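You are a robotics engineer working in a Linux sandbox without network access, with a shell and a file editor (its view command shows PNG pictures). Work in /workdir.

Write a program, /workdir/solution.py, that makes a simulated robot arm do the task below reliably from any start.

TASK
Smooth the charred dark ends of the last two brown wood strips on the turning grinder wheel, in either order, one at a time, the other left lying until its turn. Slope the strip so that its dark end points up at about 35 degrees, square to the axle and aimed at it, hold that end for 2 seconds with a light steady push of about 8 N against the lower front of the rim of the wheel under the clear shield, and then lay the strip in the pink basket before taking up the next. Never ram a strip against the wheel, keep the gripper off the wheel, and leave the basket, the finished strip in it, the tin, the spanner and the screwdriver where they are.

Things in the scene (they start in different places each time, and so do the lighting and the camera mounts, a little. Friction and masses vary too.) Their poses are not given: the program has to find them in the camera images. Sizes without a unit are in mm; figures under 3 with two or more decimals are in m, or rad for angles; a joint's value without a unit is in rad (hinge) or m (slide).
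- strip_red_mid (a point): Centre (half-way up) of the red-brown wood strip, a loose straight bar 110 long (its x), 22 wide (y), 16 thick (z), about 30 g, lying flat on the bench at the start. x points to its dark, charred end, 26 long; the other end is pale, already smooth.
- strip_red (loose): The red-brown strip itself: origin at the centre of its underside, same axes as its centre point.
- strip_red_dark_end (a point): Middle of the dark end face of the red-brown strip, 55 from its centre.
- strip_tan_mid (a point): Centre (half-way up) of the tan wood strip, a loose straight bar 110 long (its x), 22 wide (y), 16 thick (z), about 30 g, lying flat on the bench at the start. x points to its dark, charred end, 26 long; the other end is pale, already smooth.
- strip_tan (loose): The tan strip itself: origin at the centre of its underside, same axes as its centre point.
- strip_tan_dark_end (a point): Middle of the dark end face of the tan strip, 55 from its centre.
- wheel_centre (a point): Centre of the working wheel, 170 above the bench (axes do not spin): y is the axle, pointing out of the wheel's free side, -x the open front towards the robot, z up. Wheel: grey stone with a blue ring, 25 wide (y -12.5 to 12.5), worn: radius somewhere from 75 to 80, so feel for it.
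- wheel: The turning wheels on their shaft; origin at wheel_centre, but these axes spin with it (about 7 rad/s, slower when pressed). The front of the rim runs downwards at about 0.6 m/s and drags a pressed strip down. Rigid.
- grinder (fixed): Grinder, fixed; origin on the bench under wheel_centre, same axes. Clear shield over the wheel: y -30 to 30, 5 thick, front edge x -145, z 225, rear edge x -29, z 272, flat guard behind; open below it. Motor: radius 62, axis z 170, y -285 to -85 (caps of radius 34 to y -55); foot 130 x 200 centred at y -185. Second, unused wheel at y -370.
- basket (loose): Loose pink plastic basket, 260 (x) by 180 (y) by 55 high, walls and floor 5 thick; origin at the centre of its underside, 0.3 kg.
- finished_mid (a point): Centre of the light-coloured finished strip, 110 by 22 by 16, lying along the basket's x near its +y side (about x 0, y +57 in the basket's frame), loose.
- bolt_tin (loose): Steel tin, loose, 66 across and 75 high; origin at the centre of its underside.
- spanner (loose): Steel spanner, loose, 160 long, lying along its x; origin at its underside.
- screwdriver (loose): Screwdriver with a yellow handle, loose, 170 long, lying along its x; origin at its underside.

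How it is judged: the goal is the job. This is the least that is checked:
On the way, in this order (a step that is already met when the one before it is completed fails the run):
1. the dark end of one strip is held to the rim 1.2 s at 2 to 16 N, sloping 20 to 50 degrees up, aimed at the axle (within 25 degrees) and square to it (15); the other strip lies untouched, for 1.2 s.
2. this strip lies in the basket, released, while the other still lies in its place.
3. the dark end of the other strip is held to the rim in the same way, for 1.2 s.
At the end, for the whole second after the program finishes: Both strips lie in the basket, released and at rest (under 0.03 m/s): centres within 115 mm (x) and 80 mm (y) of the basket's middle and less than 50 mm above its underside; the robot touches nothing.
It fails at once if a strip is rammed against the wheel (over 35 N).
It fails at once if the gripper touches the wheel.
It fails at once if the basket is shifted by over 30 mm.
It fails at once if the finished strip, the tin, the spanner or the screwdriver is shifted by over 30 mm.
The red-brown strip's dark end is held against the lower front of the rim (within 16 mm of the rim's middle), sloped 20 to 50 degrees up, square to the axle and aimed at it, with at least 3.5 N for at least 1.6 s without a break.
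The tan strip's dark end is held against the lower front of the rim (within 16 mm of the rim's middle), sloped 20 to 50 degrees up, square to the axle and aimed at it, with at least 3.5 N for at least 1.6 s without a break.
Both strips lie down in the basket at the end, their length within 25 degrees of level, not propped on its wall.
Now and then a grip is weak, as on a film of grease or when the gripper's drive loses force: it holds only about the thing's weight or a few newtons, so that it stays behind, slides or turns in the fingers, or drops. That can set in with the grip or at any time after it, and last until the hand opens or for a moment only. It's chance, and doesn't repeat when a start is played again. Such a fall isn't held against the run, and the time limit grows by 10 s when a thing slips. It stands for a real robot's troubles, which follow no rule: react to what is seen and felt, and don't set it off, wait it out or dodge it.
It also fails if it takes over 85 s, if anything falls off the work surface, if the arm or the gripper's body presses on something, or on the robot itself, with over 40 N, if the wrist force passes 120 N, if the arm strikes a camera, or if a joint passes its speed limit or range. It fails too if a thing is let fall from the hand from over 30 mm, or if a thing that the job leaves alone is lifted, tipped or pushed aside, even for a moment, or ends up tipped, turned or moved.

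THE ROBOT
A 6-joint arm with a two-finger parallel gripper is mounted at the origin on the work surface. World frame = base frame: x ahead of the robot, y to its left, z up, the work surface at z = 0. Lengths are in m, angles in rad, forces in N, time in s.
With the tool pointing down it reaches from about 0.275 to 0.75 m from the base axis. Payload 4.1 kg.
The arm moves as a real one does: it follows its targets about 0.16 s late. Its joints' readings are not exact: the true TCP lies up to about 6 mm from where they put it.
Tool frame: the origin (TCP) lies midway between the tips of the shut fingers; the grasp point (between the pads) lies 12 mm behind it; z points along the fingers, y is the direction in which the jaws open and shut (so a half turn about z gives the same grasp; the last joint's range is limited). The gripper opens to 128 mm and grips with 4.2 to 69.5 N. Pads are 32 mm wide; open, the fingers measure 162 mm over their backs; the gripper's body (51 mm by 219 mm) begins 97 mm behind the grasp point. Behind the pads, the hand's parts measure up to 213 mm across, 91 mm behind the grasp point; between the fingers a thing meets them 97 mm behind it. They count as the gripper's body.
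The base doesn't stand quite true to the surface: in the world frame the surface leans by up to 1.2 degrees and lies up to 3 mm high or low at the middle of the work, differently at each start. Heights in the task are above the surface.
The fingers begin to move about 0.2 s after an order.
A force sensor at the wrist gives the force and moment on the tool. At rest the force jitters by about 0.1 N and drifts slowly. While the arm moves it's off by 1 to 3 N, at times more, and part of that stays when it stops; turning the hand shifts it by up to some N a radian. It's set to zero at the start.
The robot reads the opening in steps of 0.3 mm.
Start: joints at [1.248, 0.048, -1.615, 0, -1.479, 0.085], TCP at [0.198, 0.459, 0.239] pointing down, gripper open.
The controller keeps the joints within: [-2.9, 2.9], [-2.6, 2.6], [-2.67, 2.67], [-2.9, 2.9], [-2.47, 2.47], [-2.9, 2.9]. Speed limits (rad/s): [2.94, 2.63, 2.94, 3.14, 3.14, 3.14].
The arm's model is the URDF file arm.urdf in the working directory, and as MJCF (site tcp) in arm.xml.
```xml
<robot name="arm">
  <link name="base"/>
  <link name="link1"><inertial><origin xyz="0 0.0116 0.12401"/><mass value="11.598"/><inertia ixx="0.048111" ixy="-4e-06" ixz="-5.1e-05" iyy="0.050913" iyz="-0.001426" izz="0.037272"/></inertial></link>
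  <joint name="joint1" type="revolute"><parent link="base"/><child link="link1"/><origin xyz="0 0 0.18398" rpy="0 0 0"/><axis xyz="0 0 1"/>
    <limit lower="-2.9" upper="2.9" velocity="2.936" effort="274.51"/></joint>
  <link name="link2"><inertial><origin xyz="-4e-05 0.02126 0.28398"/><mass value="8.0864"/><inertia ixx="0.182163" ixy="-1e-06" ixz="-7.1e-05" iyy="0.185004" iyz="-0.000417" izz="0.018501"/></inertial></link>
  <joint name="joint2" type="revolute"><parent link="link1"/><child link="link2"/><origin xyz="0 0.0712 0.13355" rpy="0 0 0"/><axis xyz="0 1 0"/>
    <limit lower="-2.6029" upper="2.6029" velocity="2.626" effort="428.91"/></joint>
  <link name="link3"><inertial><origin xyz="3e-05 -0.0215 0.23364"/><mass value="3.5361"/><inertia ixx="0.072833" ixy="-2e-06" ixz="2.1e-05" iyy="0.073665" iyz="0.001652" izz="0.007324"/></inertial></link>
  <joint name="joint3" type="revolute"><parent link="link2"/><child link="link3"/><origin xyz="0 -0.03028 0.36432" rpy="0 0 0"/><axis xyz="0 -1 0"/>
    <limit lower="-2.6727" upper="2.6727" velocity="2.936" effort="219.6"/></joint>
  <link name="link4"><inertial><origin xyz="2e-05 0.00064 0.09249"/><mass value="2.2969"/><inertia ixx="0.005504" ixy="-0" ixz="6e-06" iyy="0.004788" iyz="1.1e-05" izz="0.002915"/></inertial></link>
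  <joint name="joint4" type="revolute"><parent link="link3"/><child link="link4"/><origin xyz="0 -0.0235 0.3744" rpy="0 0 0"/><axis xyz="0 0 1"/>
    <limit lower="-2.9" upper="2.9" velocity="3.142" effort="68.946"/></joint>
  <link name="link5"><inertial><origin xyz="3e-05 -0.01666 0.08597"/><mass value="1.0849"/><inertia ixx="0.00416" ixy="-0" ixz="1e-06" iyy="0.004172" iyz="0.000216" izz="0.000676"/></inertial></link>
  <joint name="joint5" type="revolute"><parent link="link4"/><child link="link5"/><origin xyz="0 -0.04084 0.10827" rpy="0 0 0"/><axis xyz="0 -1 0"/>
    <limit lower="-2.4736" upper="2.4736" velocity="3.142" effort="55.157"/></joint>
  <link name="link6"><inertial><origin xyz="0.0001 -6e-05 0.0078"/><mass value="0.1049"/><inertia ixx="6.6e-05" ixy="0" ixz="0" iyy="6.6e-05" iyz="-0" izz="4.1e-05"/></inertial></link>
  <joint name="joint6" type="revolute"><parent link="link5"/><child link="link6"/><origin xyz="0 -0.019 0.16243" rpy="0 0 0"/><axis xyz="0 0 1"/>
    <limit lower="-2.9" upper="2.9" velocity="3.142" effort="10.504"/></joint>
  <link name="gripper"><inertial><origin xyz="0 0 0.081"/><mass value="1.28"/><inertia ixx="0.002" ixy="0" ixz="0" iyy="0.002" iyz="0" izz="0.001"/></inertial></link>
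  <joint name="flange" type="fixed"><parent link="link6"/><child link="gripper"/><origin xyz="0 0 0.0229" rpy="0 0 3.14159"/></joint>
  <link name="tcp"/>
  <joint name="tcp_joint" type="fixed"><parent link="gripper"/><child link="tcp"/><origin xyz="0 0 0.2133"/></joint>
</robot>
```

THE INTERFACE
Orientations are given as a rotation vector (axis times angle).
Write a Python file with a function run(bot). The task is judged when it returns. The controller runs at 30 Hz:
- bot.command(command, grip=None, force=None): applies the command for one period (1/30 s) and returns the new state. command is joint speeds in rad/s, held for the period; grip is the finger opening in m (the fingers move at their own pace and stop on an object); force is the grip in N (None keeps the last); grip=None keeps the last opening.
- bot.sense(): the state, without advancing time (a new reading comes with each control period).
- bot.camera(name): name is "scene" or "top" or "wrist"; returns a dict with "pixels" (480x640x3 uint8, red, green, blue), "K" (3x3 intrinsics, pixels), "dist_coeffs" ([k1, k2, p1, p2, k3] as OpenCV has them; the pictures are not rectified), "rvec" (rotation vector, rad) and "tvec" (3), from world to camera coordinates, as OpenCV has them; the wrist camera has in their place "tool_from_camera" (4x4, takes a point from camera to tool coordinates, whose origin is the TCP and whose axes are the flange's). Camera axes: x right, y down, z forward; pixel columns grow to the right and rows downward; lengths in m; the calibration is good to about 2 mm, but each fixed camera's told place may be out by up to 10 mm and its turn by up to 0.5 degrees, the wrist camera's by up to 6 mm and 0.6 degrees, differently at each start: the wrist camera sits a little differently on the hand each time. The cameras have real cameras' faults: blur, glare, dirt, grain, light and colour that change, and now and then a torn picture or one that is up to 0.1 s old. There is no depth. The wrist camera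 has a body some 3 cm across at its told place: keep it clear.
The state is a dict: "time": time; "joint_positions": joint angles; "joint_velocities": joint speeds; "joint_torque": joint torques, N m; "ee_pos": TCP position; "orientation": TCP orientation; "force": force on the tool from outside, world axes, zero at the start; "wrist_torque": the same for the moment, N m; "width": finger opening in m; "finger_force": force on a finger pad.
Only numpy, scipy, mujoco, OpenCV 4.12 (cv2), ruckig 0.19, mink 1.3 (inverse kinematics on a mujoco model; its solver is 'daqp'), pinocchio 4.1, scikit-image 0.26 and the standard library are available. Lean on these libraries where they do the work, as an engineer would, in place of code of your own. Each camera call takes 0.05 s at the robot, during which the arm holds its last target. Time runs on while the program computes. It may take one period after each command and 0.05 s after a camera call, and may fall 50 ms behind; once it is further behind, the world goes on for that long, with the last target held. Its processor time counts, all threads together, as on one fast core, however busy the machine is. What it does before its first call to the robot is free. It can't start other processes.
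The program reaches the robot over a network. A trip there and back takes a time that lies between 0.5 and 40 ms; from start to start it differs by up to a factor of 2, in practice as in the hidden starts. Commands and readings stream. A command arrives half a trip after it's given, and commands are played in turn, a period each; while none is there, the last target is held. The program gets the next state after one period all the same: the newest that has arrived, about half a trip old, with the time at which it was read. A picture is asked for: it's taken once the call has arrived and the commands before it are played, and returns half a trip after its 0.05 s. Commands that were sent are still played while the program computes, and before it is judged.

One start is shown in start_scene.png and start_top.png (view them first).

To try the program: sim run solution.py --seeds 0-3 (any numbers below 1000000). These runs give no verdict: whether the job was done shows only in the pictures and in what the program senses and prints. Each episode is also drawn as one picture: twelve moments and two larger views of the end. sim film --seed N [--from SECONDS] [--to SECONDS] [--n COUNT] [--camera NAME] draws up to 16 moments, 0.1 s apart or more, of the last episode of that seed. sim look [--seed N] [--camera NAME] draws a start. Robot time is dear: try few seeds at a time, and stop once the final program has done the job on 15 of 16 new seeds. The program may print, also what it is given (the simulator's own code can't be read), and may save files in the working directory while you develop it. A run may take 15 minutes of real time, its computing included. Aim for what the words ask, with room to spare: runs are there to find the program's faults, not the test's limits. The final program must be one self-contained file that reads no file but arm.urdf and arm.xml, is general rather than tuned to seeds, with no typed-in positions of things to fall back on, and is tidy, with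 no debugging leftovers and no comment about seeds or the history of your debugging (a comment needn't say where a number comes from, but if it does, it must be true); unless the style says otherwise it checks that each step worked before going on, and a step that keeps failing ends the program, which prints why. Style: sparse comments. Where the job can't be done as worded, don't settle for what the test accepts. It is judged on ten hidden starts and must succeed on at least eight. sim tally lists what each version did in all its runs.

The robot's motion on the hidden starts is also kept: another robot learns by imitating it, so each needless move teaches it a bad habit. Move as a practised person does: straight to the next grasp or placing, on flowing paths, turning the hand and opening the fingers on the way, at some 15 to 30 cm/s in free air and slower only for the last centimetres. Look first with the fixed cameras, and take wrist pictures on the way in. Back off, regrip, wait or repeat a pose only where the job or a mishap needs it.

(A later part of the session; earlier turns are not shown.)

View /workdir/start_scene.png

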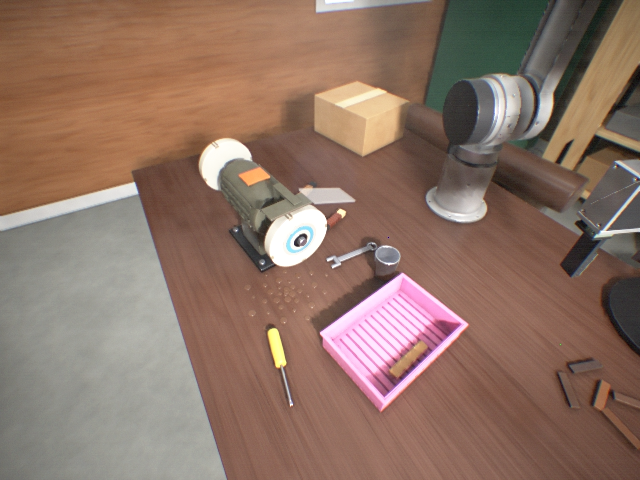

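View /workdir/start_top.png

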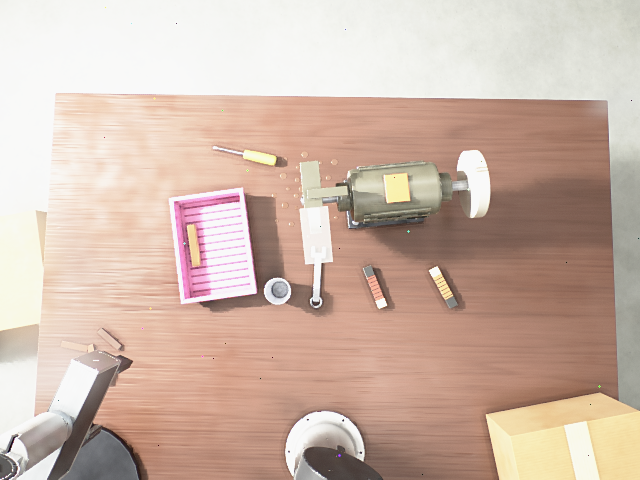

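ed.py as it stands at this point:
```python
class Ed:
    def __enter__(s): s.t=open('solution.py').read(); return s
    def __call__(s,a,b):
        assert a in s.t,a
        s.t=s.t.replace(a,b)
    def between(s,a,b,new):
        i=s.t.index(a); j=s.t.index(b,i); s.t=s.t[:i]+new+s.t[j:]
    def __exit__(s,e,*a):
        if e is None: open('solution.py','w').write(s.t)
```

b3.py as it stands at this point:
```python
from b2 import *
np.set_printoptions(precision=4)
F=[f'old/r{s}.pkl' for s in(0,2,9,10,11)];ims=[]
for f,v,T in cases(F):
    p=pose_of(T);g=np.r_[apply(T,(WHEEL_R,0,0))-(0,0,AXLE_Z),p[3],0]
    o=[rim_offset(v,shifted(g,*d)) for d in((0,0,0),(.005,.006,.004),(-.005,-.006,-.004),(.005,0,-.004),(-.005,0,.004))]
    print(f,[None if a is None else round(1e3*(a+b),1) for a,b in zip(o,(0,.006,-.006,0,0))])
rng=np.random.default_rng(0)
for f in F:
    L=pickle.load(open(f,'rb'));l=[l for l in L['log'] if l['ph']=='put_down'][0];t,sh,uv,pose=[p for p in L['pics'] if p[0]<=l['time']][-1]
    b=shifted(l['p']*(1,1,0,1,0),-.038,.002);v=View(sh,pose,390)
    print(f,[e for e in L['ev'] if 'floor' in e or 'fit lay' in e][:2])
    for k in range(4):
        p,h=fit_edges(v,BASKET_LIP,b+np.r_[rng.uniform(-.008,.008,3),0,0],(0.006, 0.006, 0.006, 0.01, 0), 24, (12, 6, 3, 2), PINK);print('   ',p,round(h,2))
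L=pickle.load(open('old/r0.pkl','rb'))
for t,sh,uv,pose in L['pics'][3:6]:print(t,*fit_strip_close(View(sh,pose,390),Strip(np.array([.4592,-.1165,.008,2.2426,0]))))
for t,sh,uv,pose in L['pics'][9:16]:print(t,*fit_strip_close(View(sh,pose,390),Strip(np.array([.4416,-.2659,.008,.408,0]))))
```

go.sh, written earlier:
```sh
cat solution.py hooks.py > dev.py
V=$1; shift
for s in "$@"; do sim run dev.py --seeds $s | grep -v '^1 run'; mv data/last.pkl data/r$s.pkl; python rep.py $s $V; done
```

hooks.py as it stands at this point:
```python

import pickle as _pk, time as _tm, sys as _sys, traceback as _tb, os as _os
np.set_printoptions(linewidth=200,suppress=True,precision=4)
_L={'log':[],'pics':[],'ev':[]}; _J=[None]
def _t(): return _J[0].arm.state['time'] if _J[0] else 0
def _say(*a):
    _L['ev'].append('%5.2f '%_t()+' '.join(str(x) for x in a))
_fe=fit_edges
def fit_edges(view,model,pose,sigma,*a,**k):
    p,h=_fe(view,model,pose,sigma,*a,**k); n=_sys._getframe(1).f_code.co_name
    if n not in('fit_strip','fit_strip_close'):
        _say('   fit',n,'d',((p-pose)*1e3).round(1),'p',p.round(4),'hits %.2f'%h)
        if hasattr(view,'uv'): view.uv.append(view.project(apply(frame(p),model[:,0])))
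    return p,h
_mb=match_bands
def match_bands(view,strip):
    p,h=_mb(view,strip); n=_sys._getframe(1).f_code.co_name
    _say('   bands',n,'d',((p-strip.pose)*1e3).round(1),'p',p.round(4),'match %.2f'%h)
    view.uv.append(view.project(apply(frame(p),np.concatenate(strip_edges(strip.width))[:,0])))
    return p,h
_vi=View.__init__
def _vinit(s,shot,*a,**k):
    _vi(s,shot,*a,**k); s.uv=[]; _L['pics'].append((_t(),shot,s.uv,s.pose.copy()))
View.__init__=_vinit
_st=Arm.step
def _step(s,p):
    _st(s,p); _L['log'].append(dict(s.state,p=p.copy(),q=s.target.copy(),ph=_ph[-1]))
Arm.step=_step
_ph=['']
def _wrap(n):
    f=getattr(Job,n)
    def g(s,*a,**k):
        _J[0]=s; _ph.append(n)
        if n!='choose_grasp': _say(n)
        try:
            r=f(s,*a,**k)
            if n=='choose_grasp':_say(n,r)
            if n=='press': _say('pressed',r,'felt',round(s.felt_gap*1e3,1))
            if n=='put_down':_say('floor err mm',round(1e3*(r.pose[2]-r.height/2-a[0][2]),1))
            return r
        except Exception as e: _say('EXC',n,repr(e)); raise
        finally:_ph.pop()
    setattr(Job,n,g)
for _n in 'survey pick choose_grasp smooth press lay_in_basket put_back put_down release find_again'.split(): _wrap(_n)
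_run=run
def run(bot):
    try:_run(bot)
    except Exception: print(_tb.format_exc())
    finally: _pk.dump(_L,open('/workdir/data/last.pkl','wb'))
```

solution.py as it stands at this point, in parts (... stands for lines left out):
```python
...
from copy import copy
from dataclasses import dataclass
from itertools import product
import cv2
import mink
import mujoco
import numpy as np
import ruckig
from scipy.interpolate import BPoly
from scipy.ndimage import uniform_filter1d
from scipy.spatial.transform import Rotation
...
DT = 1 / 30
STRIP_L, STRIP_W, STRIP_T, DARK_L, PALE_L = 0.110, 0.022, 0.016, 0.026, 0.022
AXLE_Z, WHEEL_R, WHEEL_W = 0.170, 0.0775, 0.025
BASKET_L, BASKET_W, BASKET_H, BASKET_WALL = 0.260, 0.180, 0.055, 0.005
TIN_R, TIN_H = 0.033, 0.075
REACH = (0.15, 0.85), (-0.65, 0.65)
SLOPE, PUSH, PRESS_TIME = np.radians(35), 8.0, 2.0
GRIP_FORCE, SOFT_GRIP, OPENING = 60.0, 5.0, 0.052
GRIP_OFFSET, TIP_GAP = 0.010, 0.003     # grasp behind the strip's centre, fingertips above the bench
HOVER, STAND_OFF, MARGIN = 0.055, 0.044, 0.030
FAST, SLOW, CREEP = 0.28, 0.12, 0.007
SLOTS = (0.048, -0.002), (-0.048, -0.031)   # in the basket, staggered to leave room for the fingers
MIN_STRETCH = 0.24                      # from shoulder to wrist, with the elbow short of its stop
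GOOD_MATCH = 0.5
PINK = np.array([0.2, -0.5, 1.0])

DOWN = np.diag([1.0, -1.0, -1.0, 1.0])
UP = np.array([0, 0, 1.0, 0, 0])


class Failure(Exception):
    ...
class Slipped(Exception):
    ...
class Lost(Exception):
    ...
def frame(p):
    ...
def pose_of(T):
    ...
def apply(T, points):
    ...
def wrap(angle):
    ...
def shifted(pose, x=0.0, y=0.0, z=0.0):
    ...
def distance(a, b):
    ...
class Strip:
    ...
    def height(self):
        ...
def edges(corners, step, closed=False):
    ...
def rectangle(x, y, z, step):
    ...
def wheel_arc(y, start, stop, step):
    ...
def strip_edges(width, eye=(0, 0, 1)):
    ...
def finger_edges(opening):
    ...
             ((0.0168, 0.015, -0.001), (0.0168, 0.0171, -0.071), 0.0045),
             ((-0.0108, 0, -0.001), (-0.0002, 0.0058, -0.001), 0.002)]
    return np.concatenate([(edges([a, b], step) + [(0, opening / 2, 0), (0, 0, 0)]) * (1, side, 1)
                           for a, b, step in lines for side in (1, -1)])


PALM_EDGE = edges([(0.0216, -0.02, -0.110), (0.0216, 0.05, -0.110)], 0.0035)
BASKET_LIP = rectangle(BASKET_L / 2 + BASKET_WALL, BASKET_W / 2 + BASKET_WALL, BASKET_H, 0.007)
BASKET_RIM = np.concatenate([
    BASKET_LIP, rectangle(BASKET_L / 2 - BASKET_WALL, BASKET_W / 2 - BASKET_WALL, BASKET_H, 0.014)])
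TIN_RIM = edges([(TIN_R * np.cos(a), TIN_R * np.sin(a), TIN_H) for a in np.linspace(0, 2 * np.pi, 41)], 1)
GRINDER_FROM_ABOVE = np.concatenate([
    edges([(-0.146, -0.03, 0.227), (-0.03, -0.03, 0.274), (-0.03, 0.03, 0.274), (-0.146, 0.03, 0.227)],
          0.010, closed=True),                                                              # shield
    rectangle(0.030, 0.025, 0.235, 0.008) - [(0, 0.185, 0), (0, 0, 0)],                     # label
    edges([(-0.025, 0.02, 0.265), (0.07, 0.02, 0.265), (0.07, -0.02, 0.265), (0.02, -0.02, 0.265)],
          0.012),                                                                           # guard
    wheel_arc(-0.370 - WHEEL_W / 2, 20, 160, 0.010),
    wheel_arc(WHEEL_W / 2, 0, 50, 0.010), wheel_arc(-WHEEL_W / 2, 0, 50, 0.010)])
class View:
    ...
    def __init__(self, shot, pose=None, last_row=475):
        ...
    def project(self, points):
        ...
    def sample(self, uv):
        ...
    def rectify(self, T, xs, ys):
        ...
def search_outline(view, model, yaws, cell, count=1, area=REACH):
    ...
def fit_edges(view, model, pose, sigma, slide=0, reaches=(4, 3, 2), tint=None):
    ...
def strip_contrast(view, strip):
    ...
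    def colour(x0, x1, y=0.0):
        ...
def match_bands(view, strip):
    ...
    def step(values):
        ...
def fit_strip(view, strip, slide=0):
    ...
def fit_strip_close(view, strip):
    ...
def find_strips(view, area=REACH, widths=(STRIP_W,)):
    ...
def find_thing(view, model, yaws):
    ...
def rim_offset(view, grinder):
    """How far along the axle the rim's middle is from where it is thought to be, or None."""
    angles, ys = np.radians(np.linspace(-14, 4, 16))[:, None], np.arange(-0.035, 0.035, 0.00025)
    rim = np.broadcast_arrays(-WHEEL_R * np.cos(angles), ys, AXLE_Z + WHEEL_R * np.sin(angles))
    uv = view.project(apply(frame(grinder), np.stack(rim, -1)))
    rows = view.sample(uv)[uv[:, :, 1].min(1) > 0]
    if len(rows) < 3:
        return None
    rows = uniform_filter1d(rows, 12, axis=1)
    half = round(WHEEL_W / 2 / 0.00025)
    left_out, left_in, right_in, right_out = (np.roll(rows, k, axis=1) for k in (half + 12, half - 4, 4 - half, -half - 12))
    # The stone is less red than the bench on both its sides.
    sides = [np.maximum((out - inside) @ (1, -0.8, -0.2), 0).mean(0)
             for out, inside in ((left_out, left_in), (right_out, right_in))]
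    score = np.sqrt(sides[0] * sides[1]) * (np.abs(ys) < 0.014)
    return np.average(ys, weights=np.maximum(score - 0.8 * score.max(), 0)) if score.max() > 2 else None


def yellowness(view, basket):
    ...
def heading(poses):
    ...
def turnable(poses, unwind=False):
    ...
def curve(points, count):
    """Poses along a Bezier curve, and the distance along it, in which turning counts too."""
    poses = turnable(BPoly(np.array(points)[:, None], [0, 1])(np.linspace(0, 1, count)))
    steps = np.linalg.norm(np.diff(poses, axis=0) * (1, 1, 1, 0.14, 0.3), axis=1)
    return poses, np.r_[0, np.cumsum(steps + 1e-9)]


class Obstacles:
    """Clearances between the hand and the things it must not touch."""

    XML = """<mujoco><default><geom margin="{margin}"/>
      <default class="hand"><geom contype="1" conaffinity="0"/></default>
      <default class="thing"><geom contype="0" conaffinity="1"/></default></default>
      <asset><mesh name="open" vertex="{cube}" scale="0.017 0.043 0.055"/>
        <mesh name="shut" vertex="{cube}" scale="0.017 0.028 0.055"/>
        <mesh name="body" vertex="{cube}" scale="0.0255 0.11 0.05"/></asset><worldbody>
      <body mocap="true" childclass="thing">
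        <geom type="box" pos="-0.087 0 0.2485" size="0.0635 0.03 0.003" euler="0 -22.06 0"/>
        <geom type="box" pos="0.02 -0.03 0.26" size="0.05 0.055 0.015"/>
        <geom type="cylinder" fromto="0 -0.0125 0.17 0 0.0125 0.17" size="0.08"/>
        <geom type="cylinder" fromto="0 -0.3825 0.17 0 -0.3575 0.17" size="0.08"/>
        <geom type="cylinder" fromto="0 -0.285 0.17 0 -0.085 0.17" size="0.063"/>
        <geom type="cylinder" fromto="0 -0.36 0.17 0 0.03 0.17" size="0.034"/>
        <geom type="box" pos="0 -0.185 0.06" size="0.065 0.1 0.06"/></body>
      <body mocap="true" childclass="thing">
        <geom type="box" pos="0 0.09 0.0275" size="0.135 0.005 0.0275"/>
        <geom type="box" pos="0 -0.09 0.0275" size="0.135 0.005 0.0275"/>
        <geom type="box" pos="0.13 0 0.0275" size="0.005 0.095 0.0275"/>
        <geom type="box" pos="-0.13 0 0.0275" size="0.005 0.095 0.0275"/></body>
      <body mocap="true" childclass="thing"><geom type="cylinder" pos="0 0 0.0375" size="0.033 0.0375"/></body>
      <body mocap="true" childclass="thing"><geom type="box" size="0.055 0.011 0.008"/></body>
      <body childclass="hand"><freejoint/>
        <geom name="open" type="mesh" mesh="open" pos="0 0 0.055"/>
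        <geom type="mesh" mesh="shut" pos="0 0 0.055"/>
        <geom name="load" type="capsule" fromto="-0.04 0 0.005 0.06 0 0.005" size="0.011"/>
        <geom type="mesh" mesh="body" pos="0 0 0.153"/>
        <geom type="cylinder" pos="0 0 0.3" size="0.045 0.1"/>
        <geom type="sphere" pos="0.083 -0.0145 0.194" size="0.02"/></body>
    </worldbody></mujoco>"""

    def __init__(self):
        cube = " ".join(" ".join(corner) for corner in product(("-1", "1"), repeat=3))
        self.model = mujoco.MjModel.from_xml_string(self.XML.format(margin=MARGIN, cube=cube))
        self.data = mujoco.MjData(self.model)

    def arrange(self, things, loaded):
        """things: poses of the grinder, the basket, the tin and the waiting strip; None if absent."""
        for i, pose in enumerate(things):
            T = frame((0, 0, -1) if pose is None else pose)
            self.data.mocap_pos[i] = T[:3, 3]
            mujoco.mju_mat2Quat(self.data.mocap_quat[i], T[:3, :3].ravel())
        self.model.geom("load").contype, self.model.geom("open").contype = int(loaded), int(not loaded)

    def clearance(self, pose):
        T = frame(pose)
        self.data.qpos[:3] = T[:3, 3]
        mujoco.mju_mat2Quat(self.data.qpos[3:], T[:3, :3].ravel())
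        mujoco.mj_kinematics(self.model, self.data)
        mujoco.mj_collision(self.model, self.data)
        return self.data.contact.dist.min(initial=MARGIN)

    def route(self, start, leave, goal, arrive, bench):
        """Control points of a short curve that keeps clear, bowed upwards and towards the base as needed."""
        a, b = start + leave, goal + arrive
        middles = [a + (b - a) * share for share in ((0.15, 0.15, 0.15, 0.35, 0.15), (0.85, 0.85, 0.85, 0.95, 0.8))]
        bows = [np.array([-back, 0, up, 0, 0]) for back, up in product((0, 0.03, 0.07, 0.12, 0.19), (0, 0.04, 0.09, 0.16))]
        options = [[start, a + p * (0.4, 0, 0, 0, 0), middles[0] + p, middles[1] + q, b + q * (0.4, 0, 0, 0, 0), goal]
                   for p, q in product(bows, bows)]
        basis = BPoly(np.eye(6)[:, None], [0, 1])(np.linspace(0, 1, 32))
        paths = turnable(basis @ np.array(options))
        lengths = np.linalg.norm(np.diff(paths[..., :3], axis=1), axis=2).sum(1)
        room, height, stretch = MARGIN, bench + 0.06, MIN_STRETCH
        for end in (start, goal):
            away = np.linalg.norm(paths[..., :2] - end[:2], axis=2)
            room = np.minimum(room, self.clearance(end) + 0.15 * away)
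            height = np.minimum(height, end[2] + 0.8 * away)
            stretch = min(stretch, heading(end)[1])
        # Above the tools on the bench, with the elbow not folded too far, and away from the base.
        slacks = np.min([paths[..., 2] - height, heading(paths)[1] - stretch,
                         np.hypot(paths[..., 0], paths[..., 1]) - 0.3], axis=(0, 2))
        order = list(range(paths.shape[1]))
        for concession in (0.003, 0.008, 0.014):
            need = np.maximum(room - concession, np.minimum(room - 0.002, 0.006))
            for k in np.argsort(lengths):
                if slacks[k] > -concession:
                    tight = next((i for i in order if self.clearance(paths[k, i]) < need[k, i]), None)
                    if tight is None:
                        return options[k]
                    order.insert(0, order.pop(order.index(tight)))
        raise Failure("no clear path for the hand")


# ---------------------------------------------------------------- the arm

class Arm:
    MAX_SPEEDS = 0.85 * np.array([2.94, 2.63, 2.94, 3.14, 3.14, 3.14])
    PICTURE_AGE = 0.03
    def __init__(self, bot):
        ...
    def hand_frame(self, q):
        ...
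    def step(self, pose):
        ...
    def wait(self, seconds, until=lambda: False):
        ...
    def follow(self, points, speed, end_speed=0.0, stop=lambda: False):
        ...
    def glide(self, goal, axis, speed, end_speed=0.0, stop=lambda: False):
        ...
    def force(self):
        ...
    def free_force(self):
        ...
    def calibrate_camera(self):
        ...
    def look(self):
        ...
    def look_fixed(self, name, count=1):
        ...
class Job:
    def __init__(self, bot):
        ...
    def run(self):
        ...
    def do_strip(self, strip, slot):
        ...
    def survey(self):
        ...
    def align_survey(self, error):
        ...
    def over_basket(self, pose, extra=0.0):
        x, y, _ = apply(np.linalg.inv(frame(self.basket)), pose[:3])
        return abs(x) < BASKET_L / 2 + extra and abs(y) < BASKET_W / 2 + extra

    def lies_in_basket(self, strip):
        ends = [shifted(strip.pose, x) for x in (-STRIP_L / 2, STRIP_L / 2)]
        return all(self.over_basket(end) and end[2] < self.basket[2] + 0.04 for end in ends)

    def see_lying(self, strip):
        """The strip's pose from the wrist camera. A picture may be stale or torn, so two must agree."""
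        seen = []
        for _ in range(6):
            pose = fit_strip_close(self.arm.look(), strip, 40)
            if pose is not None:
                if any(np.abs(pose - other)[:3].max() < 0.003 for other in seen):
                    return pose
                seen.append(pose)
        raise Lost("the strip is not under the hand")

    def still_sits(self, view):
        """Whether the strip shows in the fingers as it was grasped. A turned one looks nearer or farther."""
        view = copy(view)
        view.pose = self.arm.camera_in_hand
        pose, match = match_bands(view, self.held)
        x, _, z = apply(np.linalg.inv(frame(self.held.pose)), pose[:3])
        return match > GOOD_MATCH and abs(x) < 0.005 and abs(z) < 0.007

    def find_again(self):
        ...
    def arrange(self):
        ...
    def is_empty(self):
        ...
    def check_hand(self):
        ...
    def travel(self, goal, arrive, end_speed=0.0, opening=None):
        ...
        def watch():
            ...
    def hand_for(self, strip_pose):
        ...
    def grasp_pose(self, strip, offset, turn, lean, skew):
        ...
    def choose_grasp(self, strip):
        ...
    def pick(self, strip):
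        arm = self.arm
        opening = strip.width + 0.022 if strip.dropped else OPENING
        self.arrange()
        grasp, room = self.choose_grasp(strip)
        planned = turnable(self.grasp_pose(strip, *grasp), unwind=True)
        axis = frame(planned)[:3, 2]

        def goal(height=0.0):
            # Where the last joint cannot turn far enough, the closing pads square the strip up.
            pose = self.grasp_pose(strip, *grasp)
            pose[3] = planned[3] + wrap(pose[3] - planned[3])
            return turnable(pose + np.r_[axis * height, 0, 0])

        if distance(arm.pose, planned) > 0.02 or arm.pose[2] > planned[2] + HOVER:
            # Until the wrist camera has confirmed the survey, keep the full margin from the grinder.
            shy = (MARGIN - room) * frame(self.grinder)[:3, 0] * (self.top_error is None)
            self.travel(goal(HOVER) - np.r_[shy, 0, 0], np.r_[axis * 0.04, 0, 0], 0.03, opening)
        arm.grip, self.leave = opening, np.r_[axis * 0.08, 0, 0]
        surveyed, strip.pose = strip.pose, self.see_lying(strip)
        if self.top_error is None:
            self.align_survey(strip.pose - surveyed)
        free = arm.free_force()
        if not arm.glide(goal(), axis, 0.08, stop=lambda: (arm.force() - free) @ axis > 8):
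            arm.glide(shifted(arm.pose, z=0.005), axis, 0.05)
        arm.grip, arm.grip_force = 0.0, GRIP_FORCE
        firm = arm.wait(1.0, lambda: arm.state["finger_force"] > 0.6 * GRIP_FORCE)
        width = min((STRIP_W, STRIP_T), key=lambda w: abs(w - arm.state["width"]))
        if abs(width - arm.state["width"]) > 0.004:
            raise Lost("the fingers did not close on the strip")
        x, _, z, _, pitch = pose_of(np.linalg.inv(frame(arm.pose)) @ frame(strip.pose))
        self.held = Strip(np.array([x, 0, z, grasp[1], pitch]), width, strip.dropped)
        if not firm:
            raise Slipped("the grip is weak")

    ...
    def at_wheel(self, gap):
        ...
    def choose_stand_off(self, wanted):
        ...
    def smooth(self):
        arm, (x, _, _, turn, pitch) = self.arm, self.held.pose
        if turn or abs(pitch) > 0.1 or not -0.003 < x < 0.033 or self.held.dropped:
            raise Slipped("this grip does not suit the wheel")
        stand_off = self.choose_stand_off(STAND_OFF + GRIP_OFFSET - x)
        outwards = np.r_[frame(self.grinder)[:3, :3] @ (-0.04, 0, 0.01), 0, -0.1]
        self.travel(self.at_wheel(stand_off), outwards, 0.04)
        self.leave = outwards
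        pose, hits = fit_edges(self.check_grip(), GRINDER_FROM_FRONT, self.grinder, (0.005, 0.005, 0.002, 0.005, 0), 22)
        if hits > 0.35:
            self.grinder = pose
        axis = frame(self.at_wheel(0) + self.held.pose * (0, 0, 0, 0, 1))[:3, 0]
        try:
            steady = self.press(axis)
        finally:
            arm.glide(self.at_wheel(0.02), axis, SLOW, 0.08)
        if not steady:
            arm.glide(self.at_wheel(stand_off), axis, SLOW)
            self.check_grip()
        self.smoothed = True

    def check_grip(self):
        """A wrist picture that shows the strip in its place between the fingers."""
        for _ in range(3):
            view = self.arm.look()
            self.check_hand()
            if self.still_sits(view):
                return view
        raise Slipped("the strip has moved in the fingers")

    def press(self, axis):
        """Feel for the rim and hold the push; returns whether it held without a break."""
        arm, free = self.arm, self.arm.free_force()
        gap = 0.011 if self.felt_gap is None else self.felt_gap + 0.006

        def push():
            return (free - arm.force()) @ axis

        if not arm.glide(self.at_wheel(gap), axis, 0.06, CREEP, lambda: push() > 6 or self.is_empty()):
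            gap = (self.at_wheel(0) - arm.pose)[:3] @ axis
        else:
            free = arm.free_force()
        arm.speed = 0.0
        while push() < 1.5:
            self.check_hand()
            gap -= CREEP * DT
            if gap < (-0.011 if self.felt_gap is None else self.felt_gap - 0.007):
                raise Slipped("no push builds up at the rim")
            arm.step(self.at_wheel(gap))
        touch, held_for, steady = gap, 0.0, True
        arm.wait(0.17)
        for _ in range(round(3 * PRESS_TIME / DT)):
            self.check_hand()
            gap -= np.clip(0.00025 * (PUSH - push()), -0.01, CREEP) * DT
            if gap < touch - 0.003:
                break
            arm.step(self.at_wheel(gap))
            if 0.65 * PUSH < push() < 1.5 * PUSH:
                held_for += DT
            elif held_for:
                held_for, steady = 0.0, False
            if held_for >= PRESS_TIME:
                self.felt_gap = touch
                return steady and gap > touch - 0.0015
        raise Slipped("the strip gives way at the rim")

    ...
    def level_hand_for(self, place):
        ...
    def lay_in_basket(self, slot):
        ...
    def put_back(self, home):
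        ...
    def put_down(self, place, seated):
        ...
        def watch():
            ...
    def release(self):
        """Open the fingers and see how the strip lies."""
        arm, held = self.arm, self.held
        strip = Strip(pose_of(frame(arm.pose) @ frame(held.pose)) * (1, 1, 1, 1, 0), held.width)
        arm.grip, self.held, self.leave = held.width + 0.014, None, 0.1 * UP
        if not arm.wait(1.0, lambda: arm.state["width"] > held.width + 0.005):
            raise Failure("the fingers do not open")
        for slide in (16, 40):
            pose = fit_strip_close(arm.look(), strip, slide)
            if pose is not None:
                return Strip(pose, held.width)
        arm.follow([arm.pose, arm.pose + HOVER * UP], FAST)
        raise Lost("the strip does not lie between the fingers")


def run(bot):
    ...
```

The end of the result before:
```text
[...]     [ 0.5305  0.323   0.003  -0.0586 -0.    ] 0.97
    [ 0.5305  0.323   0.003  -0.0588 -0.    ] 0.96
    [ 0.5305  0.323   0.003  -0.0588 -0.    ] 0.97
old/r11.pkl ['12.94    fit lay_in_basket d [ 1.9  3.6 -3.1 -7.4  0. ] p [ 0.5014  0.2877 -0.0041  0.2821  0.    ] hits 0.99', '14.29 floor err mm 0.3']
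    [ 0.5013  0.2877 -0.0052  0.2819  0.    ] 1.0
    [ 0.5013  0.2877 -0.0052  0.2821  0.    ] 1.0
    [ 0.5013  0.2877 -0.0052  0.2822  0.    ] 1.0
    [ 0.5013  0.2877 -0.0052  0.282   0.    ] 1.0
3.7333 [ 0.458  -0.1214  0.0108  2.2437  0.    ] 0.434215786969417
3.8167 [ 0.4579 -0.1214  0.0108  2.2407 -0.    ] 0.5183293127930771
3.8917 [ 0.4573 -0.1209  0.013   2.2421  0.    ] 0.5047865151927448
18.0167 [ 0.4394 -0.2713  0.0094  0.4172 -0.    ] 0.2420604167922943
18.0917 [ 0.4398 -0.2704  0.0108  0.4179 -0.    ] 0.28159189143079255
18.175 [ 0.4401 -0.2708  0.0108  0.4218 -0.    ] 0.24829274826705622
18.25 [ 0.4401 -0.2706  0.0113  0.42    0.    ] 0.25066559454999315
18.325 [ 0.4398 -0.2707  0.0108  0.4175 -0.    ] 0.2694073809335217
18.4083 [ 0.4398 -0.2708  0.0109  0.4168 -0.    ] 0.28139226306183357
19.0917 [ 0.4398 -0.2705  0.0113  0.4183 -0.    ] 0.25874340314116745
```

```bash
cd /workdir; python - <<'E'
from ed import Ed
with Ed() as r:
    r("np.linspace(-14, 4, 16)","np.linspace(-22, 4, 20)")
    r("PINK = np.array([0.2, -0.5, 1.0])","PINK = np.array([0.2, -0.15, 1.0])")
    r("rectangle(BASKET_L / 2 + BASKET_WALL, BASKET_W / 2 + BASKET_WALL, BASKET_H, 0.007)","rectangle(BASKET_L / 2 + 0.0037, BASKET_W / 2 + 0.0037, BASKET_H, 0.007)")
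    r("GOOD_MATCH = 0.5","FAINT_MATCH, CLEAR_MATCH = 0.18, 0.4");r("match > GOOD_MATCH and","match > FAINT_MATCH and")
    r("PICTURE_AGE = 0.03","PICTURE_AGE = 0.04")
    r.between("    def see_lying","    def still_sits",'''    def see_lying(self, strip):
        """The strip's pose and match from the wrist camera. A picture may be stale or torn, so two must agree."""
        seen = []
        for _ in range(6):
            pose, match = fit_strip_close(self.arm.look(), strip)
            if match > FAINT_MATCH:
                if any(np.abs(pose - other)[:3].max() < 0.003 for other in seen):
                    return pose, match
                seen.append(pose)
        raise Lost("the strip is not under the hand")

''')
    r.between("        surveyed, strip.pose =","        arm.grip, arm.grip_force = 0.0",'''        surveyed = strip.pose
        strip.pose, match = self.see_lying(strip)
        free = arm.free_force()
        if match < CLEAR_MATCH and not strip.dropped:
            # Too faint a picture to give the height: feel for the bench.
            arm.glide(goal(0.005), axis, 0.08, CREEP)
            free = arm.free_force()
            if not arm.follow([arm.pose, goal(-0.014)], 0.004, stop=lambda: (arm.force() - free) @ axis > 2):
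                strip.pose[2] = arm.pose[2] + 0.001 + strip.height / 2
            arm.glide(goal(), axis, 0.08)
        elif not arm.glide(goal(), axis, SLOW, stop=lambda: (arm.force() - free) @ axis > 8):
            arm.glide(shifted(arm.pose, z=0.005), axis, 0.05)
        if self.top_error is None:
            self.align_survey(strip.pose - surveyed)
''')
    r.between("        pose, hits = fit_edges(self.check_grip(), GRINDER","        axis = frame(self.at_wheel(0)",'''        offset = rim_offset(self.check_grip(), self.grinder)
        if offset is not None:
            self.grinder = shifted(self.grinder, y=offset)
''')
    r('''        for slide in (16, 40):
            pose = fit_strip_close(arm.look(), strip, slide)
            if pose is not None:
''','''        for _ in range(3):
            pose, match = fit_strip_close(arm.look(), strip)
            if match > FAINT_MATCH:
''')
    r("gap = 0.011 if self.felt_gap is None else self.felt_gap + 0.006","gap = 0.010 if self.felt_gap is None else self.felt_gap + 0.006")
    r("if gap < (-0.011 if","if gap < (-0.013 if")
s=open('hooks.py').read()
s=s.replace("s.uv=[]; _L['pics'].append((_t(),shot,s.uv,s.pose.copy()))","s.uv=[]\n    if len(_L['pics'])<42: _L['pics'].append((_t(),dict(shot,pixels=shot['pixels'].astype(np.uint8)),s.uv,s.pose.copy()))")
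s=s.replace("""    _say('   bands',n,'d',((p-strip.pose)*1e3).round(1),'p',p.round(4),'match %.2f'%h)
    view.uv.append(view.project(apply(frame(p),np.concatenate(strip_edges(strip.width))[:,0])))
    return p,h
""","""    if n=='still_sits':_show(n,view,strip,p,h)
    return p,h
def _show(n,view,strip,p,h):
    _say('   bands',n,'d',((p-strip.pose)*1e3).round(1)[:4],'p',p.round(4)[:4],'match %.2f'%h)
    view.uv.append(view.project(apply(frame(p),np.concatenate(strip_edges(strip.width))[:,0])))
_fc=fit_strip_close
def fit_strip_close(view,strip):
    p,h=_fc(view,strip);_show(_sys._getframe(1).f_code.co_name,view,strip,p,h);return p,h
_ro=rim_offset
def rim_offset(v,g):
    o=_ro(v,g);_say('   rim',o and round(o*1e3,1));return o
""").replace("('fit_strip','fit_strip_close')","('fit_strip','fit_strip_close','fit_strip_close','_fc','find_thing','calibrate_camera')")
open('hooks.py','w').write(s)
E
sed -i "s/-.038,.002/-.048+{'2':.019,'9':.028}.get(f[5],.01),.002/" b3.py; python b3.py | head -34; bash go.sh -v 0 1 6 12
```

```text
old/r0.pkl [np.float64(0.6), np.float64(2.1), np.float64(-0.0), np.float64(1.5), np.float64(-0.1)]
old/r2.pkl [np.float64(1.7), np.float64(2.7), np.float64(0.9), np.float64(2.4), np.float64(1.1)]
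old/r2.pkl [np.float64(0.1), np.float64(1.1), np.float64(-0.6), np.float64(0.8), np.float64(-0.6)]
old/r9.pkl [np.float64(6.3), np.float64(7.1), np.float64(6.1), np.float64(6.9), np.float64(5.8)]
old/r9.pkl [np.float64(5.7), np.float64(6.7), np.float64(5.1), np.float64(6.3), np.float64(5.0)]
old/r10.pkl [np.float64(-0.6), np.float64(0.5), np.float64(-1.3), np.float64(0.2), np.float64(-1.3)]
old/r10.pkl [np.float64(0.5), np.float64(1.6), np.float64(-0.5), np.float64(1.3), np.float64(-0.3)]
old/r11.pkl [np.float64(-0.1), np.float64(1.1), np.float64(-0.8), np.float64(0.7), np.float64(-1.0)]
old/r11.pkl [np.float64(6.6), np.float64(7.6), np.float64(5.5), np.float64(7.2), np.float64(5.8)]
old/r0.pkl []
    [ 0.4876  0.3144 -0.0031  0.4026  0.    ] 0.75
    [0.4855 0.318  0.0092 0.403  0.    ] 1.0
    [0.4855 0.318  0.0092 0.4033 0.    ] 1.0
    [ 0.4876  0.3144 -0.0031  0.4028  0.    ] 0.75
old/r2.pkl ['14.82    fit lay_in_basket d [-9.6 -1.8  5.9 -7.1  0. ] p [0.5152 0.2973 0.005  0.4721 0.    ] hits 0.79', '16.10 floor err mm 3.1']
    [0.5258 0.3023 0.0066 0.4736 0.    ] 1.0
    [0.5258 0.3023 0.0066 0.4735 0.    ] 1.0
    [ 0.5244  0.3078 -0.0051  0.4744 -0.    ] 0.68
    [0.5258 0.3023 0.0066 0.4734 0.    ] 1.0
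old/r9.pkl ['12.57    fit lay_in_basket d [-1.   0.3  4.9 -0.8 -0. ] p [ 0.5345  0.3245  0.0113  0.0473 -0.    ] hits 0.64', '13.85 floor err mm -8.4']
    [ 0.5361  0.3299  0.0003  0.0505 -0.    ] 0.95
    [ 0.5361  0.3299  0.0002  0.0505 -0.    ] 0.94
    [ 0.5361  0.3299  0.      0.0506 -0.    ] 0.93
    [ 0.5361  0.3299  0.0001  0.0505 -0.    ] 0.95
old/r10.pkl ['13.43    fit lay_in_basket d [-0.   4.5  1.2  5.7 -0. ] p [ 0.5307  0.3229  0.0042 -0.0574 -0.    ] hits 0.88', '26.90    fit lay_in_basket d [-11.3   0.8   1.6  -3.9  -0. ] p [ 0.5193  0.3237  0.0059 -0.0613 -0.    ] hits 0.73']
    [ 0.5316  0.3226  0.007  -0.0584 -0.    ] 0.99
    [ 0.5318  0.3198 -0.0024 -0.0564 -0.    ] 0.77
    [ 0.5316  0.3226  0.007  -0.0581 -0.    ] 0.96
    [ 0.5316  0.3226  0.007  -0.0581 -0.    ] 0.96
old/r11.pkl ['12.94    fit lay_in_basket d [ 1.9  3.6 -3.1 -7.4  0. ] p [ 0.5014  0.2877 -0.0041  0.2821  0.    ] hits 0.99', '14.29 floor err mm 0.3']
    [ 0.5024  0.2879 -0.0015  0.2819  0.    ] 1.0
    [ 0.5024  0.2879 -0.0016  0.2819  0.    ] 1.0
    [ 0.5024  0.2879 -0.0016  0.2819  0.    ] 1.0
    [ 0.5024  0.2879 -0.0016  0.282   0.    ] 1.0
seed 0: ran (34.67 s, 0.38 s of it while the program computed)
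  peaks (forces smoothed over 0.04 s; joint_speed as a share of its limit): {'wrist_N': 13.73, 'joint_speed': 0.66}
  printed:
    strip 1 is smoothed and lies in the basket
    strip 2 is smoothed and lies in the basket
seed 0 drawn, picture: /workdir/pics/film_26_0.png
 0.00 survey
 0.00 pick
 0.00 choose_grasp ((0.01, 0, 0, 0), np.float64(0.010626848795798317))
 3.77    bands see_lying d [-1.9 -4.5  3.7 -1.6] p [ 0.4573 -0.121   0.0117  2.2409] match 0.32
 3.85    bands see_lying d [-1.4 -5.2  2.3 -0. ] p [ 0.4578 -0.1217  0.0103  2.2425] match 0.61
 5.02 smooth
 7.60    bands still_sits d [ 1.7  0.  -0.4  0. ] p [0.0117 0.     0.0046 0.    ] match 0.63
 7.60    rim 5.1
 7.60 press
12.90 pressed True felt -6.3
13.30 lay_in_basket
15.25    bands still_sits d [ 0.  -0.3  4.2  0. ] p [ 0.01   -0.0003  0.0092  0.    ] match 0.66
15.25    fit lay_in_basket d [-4.   9.   7.8 12.6  0. ] p [0.4873 0.3184 0.0101 0.4027 0.    ] hits 1.00
15.25 put_down
16.12 release
16.50    bands release d [-4.1 -2.  -2.5 -4.1] p [0.5281 0.3334 0.0215 0.3986] match 0.71
16.50 floor err mm -1.5
16.50 pick
16.50 choose_grasp ((0.01, 0, 0, 0), np.float64(0.03))
19.57    bands see_lying d [-0.   0.3  0.9 11.2] p [ 0.4402 -0.2708  0.0113  0.4193] match 0.24
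19.66    bands see_lying d [-0.2  0.6  0.9 10.3] p [ 0.4401 -0.2705  0.0112  0.4183] match 0.29
23.69 smooth
25.64    bands still_sits d [-1.2  0.1 -1.4  0. ] p [0.0088 0.0001 0.0036 0.    ] match 0.44
25.64    rim -0.6
25.64 press
28.88 pressed True felt -0.8
29.24 lay_in_basket
30.99    bands still_sits d [-1.   0.1 -1.4  0. ] p [0.009  0.0001 0.0036 0.    ] match 0.72
30.99 put_down
31.93 release
32.31    bands release d [-0.3  0.1 -2.5  3.6] p [0.455  0.2712 0.0215 0.4064] match 0.63
32.31 floor err mm -1.5
  pick t 0.8-5.0 maxF 6.8;  press t 7.6-12.9 maxF 10.5; contact at +3.0s f [2.7 5.5 8.3 9.8 9.8 9.7 9.6 9.8 9.7 9.6] q3 -2.588
  put_down t 15.3-16.1 maxF 3.3;  pick t 16.5-23.7 maxF 13.9;  press t 25.7-28.9 maxF 8.4; contact at +0.9s f [4.2 4.  8.  8.  8.  8.2 8.3 8.1 8.1 8.1] q3 -2.590
  put_down t 31.0-31.9 maxF 2.9;
  cmd speed max [0.9 0.9 0.9 1.2 1.  2.2] [25.1, 14.7, 14.7, 6.8, 29.5, 6.5] q3min -2.594 q5max -0.37
seed 1: ran (32.77 s, 0.35 s of it while the program computed)
  peaks (forces smoothed over 0.04 s; joint_speed as a share of its limit): {'wrist_N': 8.46, 'joint_speed': 0.64}
  printed:
    strip 1 is smoothed and lies in the basket
    strip 2 is smoothed and lies in the basket
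seed 1 drawn, picture: /workdir/pics/film_27_1.png
 0.00 survey
 0.00 pick
 0.00 choose_grasp ((0.01, 0, 0, 0), np.float64(0.03))
 4.45    bands see_lying d [ 11.  -17.3   2.4 -18.1] p [ 0.4289 -0.1413  0.0104 -3.0733] match 0.85
 4.53    bands see_lying d [ 10.5 -16.7   3.2 -10.7] p [ 0.4284 -0.1407  0.0112 -3.0658] match 0.85
 5.69 smooth
 8.97    bands still_sits d [ 1.1  0.1 -0.7  0. ] p [0.0111 0.0001 0.0043 0.    ] match 0.84
 8.97    rim 4.1
 8.97 press
12.80 pressed True felt 3.5
13.13 lay_in_basket
15.08    bands still_sits d [ 1.7 -0.1  0.7  0. ] p [ 0.0117 -0.0001  0.0057  0.    ] match 0.83
15.08    fit lay_in_basket d [ 2.8  4.  -0.6 -4.  -0. ] p [ 0.5347  0.295   0.0027 -0.068  -0.    ] hits 0.87
15.08 put_down
16.02 release
16.39    bands release d [ 2.7  0.3 -0.   0. ] p [ 0.5852  0.2901  0.0167 -0.068 ] match 0.89
16.39 floor err mm 1.0
16.39 pick
16.39 choose_grasp ((0.01, 0, 0, 0), np.float64(0.03))
19.54    bands see_lying d [-1.   0.4  1.  29.8] p [ 0.44   -0.3075  0.0122 -0.173 ] match 0.81
19.62    bands see_lying d [-1.3  1.5  1.4 31.5] p [ 0.4397 -0.3065  0.0126 -0.1713] match 0.82
20.75 smooth
22.79    bands still_sits d [-0.7 -0.1  1.1  0. ] p [ 0.0093 -0.0001  0.0061  0.    ] match 0.77
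22.79    rim 0.9
22.79 press
26.96 pressed True felt 0.6
27.32 lay_in_basket
29.11    bands still_sits d [-1.2  0.   0.   0. ] p [0.0088 0.     0.005  0.    ] match 0.86
29.11 put_down
30.04 release
30.42    bands release d [-0.8  0.9  1.1 17.4] p [ 0.4839  0.2682  0.0177 -0.0506] match 0.83
30.42 floor err mm 2.1
  pick t 0.8-5.7 maxF 8.8;  press t 9.0-12.8 maxF 8.3; contact at +1.6s f [2.8 6.3 7.7 7.9 8.1 8.1 7.9 8.1 8.  8.1] q3 -2.428
  put_down t 15.1-16.0 maxF 2.4;  pick t 16.4-20.8 maxF 2.2;  press t 22.8-27.0 maxF 8.5; contact at +2.0s f [2.9 6.3 8.  8.2 8.2 8.3 8.4 8.4 8.4 8.5] q3 -2.435
  put_down t 29.1-30.0 maxF 2.5;
  cmd speed max [1.  1.  1.  1.3 0.8 2.2] [27.7, 14.5, 14.5, 27.6, 27.7, 27.7] q3min -2.566 q5max -0.51
seed 6: ran (35.39 s, 0.65 s of it while the program computed)
  peaks (forces smoothed over 0.04 s; joint_speed as a share of its limit): {'wrist_N': 8.75, 'joint_speed': 0.5}
  printed:
    the hand is empty: looking for the strip
    strip 1 is smoothed and lies in the basket
    strip 2 is smoothed and lies in the basket
seed 6 drawn, picture: /workdir/pics/film_28_6.png
 0.00 survey
 0.00 pick
 0.00 choose_grasp ((0.019, 0, 0, 0.2), np.float64(0.010324765563596641))
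 3.77    bands see_lying d [  5.7   2.7   4.6 -24.6] p [ 0.4674 -0.1319  0.0126 -0.3159] match 0.84
 3.84    bands see_lying d [  5.2   3.3   4.5 -20.5] p [ 0.467  -0.1313  0.0125 -0.3118] match 0.84
 5.01 smooth
 6.01 EXC smooth Lost('the hand is empty')
 6.01 find_again
 6.69 pick
 6.69 choose_grasp ((0.019, 0, 0, 0), np.float64(0.022643993354339156))
 7.81    bands see_lying d [ 1.5 -0.   0.9 -6.8] p [ 0.4552 -0.1262  0.0134 -0.1112] match 0.83
 7.88    bands see_lying d [ 1.3  0.   0.9 -3.5] p [ 0.455  -0.1261  0.0134 -0.1079] match 0.82
 9.02 smooth
10.60    bands still_sits d [-0.4 -0.1  1.   0. ] p [ 0.0186 -0.0001  0.006   0.    ] match 0.86
10.60    rim -0.5
10.60 press
14.77 pressed True felt -0.3
15.13 lay_in_basket
17.15    bands still_sits d [-0.5  0.  -0.4  0. ] p [0.0185 0.     0.0046 0.    ] match 0.67
17.15    fit lay_in_basket d [ 2.   1.1  0.6 -4.4 -0. ] p [ 0.5424  0.3215  0.0052 -0.1207 -0.    ] hits 0.86
17.15 put_down
18.08 release
18.46    bands release d [ 0.2  0.7  0.7 -9.8] p [ 0.59    0.3144  0.0199 -0.1305] match 0.67
18.46 floor err mm 1.7
18.46 pick
18.46 choose_grasp ((0.01, 0, 0, 0), np.float64(0.03))
22.13    bands see_lying d [ -1.    0.1   0.  -10.2] p [ 0.4495 -0.3025  0.0125 -2.5119] match 0.87
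22.21    bands see_lying d [ -1.2   0.4   0.5 -10. ] p [ 0.4493 -0.3022  0.013  -2.5116] match 0.85
23.34 smooth
25.95    bands still_sits d [ 0.9  0.  -0.4  0. ] p [0.0109 0.     0.0046 0.    ] match 0.89
25.95    rim -0.0
25.95 press
29.52 pressed True felt 1.3
29.88 lay_in_basket
31.73    bands still_sits d [ 0.7  0.  -0.7  0. ] p [0.0107 0.     0.0043 0.    ] match 0.87
31.73 put_down
32.66 release
33.03    bands release d [ 1.9  0.5  1.  -8. ] p [ 0.4929  0.2969  0.0202 -0.1287] match 0.83
33.03 floor err mm 2.0
  pick t 0.8-5.0 maxF 5.7;  pick t 6.9-9.0 maxF 2.5;  press t 10.6-14.8 maxF 8.2; contact at +2.0s f [2.8 6.8 7.6 7.8 7.9 8.  8.  8.1 8.1 8.1] q3 -2.530
  put_down t 17.2-18.1 maxF 2.5;  pick t 18.6-23.3 maxF 6.6;  press t 26.0-29.5 maxF 8.3; contact at +1.4s f [2.8 6.3 7.9 7.9 8.1 8.1 8.  8.1 8.2 8.1] q3 -2.529
  put_down t 31.8-32.7 maxF 3.2;
  cmd speed max [0.8 1.2 1.  0.8 1.  1.6] [30.2, 5.5, 16.6, 25.4, 15.4, 25.3] q3min -2.578 q5max -0.41
seed 12: ran (32.79 s, 0.41 s of it while the program computed)
  peaks (forces smoothed over 0.04 s; joint_speed as a share of its limit): {'wrist_N': 8.21, 'joint_speed': 0.41}
  printed:
    strip 1 is smoothed and lies in the basket
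    strip 2 is smoothed and lies in the basket
seed 12 drawn, picture: /workdir/pics/film_29_12.png
 0.00 survey
 0.00 pick
 0.00 choose_grasp ((0.01, 0, 0, 0), np.float64(0.03))
 4.53    bands see_lying d [  2.9  -9.9   3.3 -24.1] p [ 0.4298 -0.1483  0.0113 -3.074 ] match 0.88
 4.61    bands see_lying d [  2.5  -9.3   4.5 -23.4] p [ 0.4294 -0.1477  0.0125 -3.0733] match 0.88
 5.74 smooth
 8.59    bands still_sits d [ 1.9 -0.   0.4  0. ] p [ 0.0119 -0.      0.0054  0.    ] match 0.82
 8.59    rim 2.2
 8.59 press
12.93 pressed True felt -0.0
13.29 lay_in_basket
15.11    bands still_sits d [ 2.1 -0.1  0.7  0. ] p [ 0.0121 -0.0001  0.0057  0.    ] match 0.89
15.11    fit lay_in_basket d [-0.   4.9 -2.7 -9.5  0. ] p [0.5003 0.302  0.0018 0.1437 0.    ] hits 1.00
15.11 put_down
16.07 release
16.46    bands release d [ 1.4  0.5 -1.4 -3.9] p [0.5495 0.3073 0.0144 0.1398] match 0.88
16.46 floor err mm -0.4
16.46 pick
16.46 choose_grasp ((0.01, 0, 0, 0), np.float64(0.028272814678229105))
19.66    bands see_lying d [ 2.2 -0.2 -0.  10.5] p [ 0.4612 -0.273   0.0125 -0.705 ] match 0.84
19.74    bands see_lying d [ 1.7  0.5 -0.  13. ] p [ 0.4607 -0.2723  0.0125 -0.7025] match 0.85
20.88 smooth
22.99    bands still_sits d [-1.7  0.  -0.4  0. ] p [0.0083 0.     0.0046 0.    ] match 0.62
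22.99    rim 0.4
22.99 press
27.12 pressed True felt -2.2
27.49 lay_in_basket
29.11    bands still_sits d [-2.   0.1 -1.4  0. ] p [0.008  0.0001 0.0036 0.    ] match 0.85
29.11 put_down
30.04 release
30.43    bands release d [-0.9  0.3 -2.5  1.4] p [0.4564 0.2647 0.0133 0.1452] match 0.81
30.43 floor err mm -1.5
  pick t 0.8-5.7 maxF 3.2;  press t 8.6-12.9 maxF 7.3; contact at +2.2s f [2.8 5.9 7.  7.1 7.1 7.  7.2 7.2 7.2 7.3] q3 -2.643
  put_down t 15.1-16.1 maxF 2.1;  pick t 16.5-20.9 maxF 2.1;  press t 23.0-27.1 maxF 8.2; contact at +2.0s f [3.  6.4 7.7 7.9 8.  7.9 7.9 7.9 8.1 7.9] q3 -2.644
  put_down t 29.1-30.0 maxF 2.8;
  cmd speed max [0.7 1.  1.  0.7 1.2 1.4] [18.3, 14.5, 14.3, 22.6, 8.1, 1.2] q3min -2.648 q5max -0.42
```

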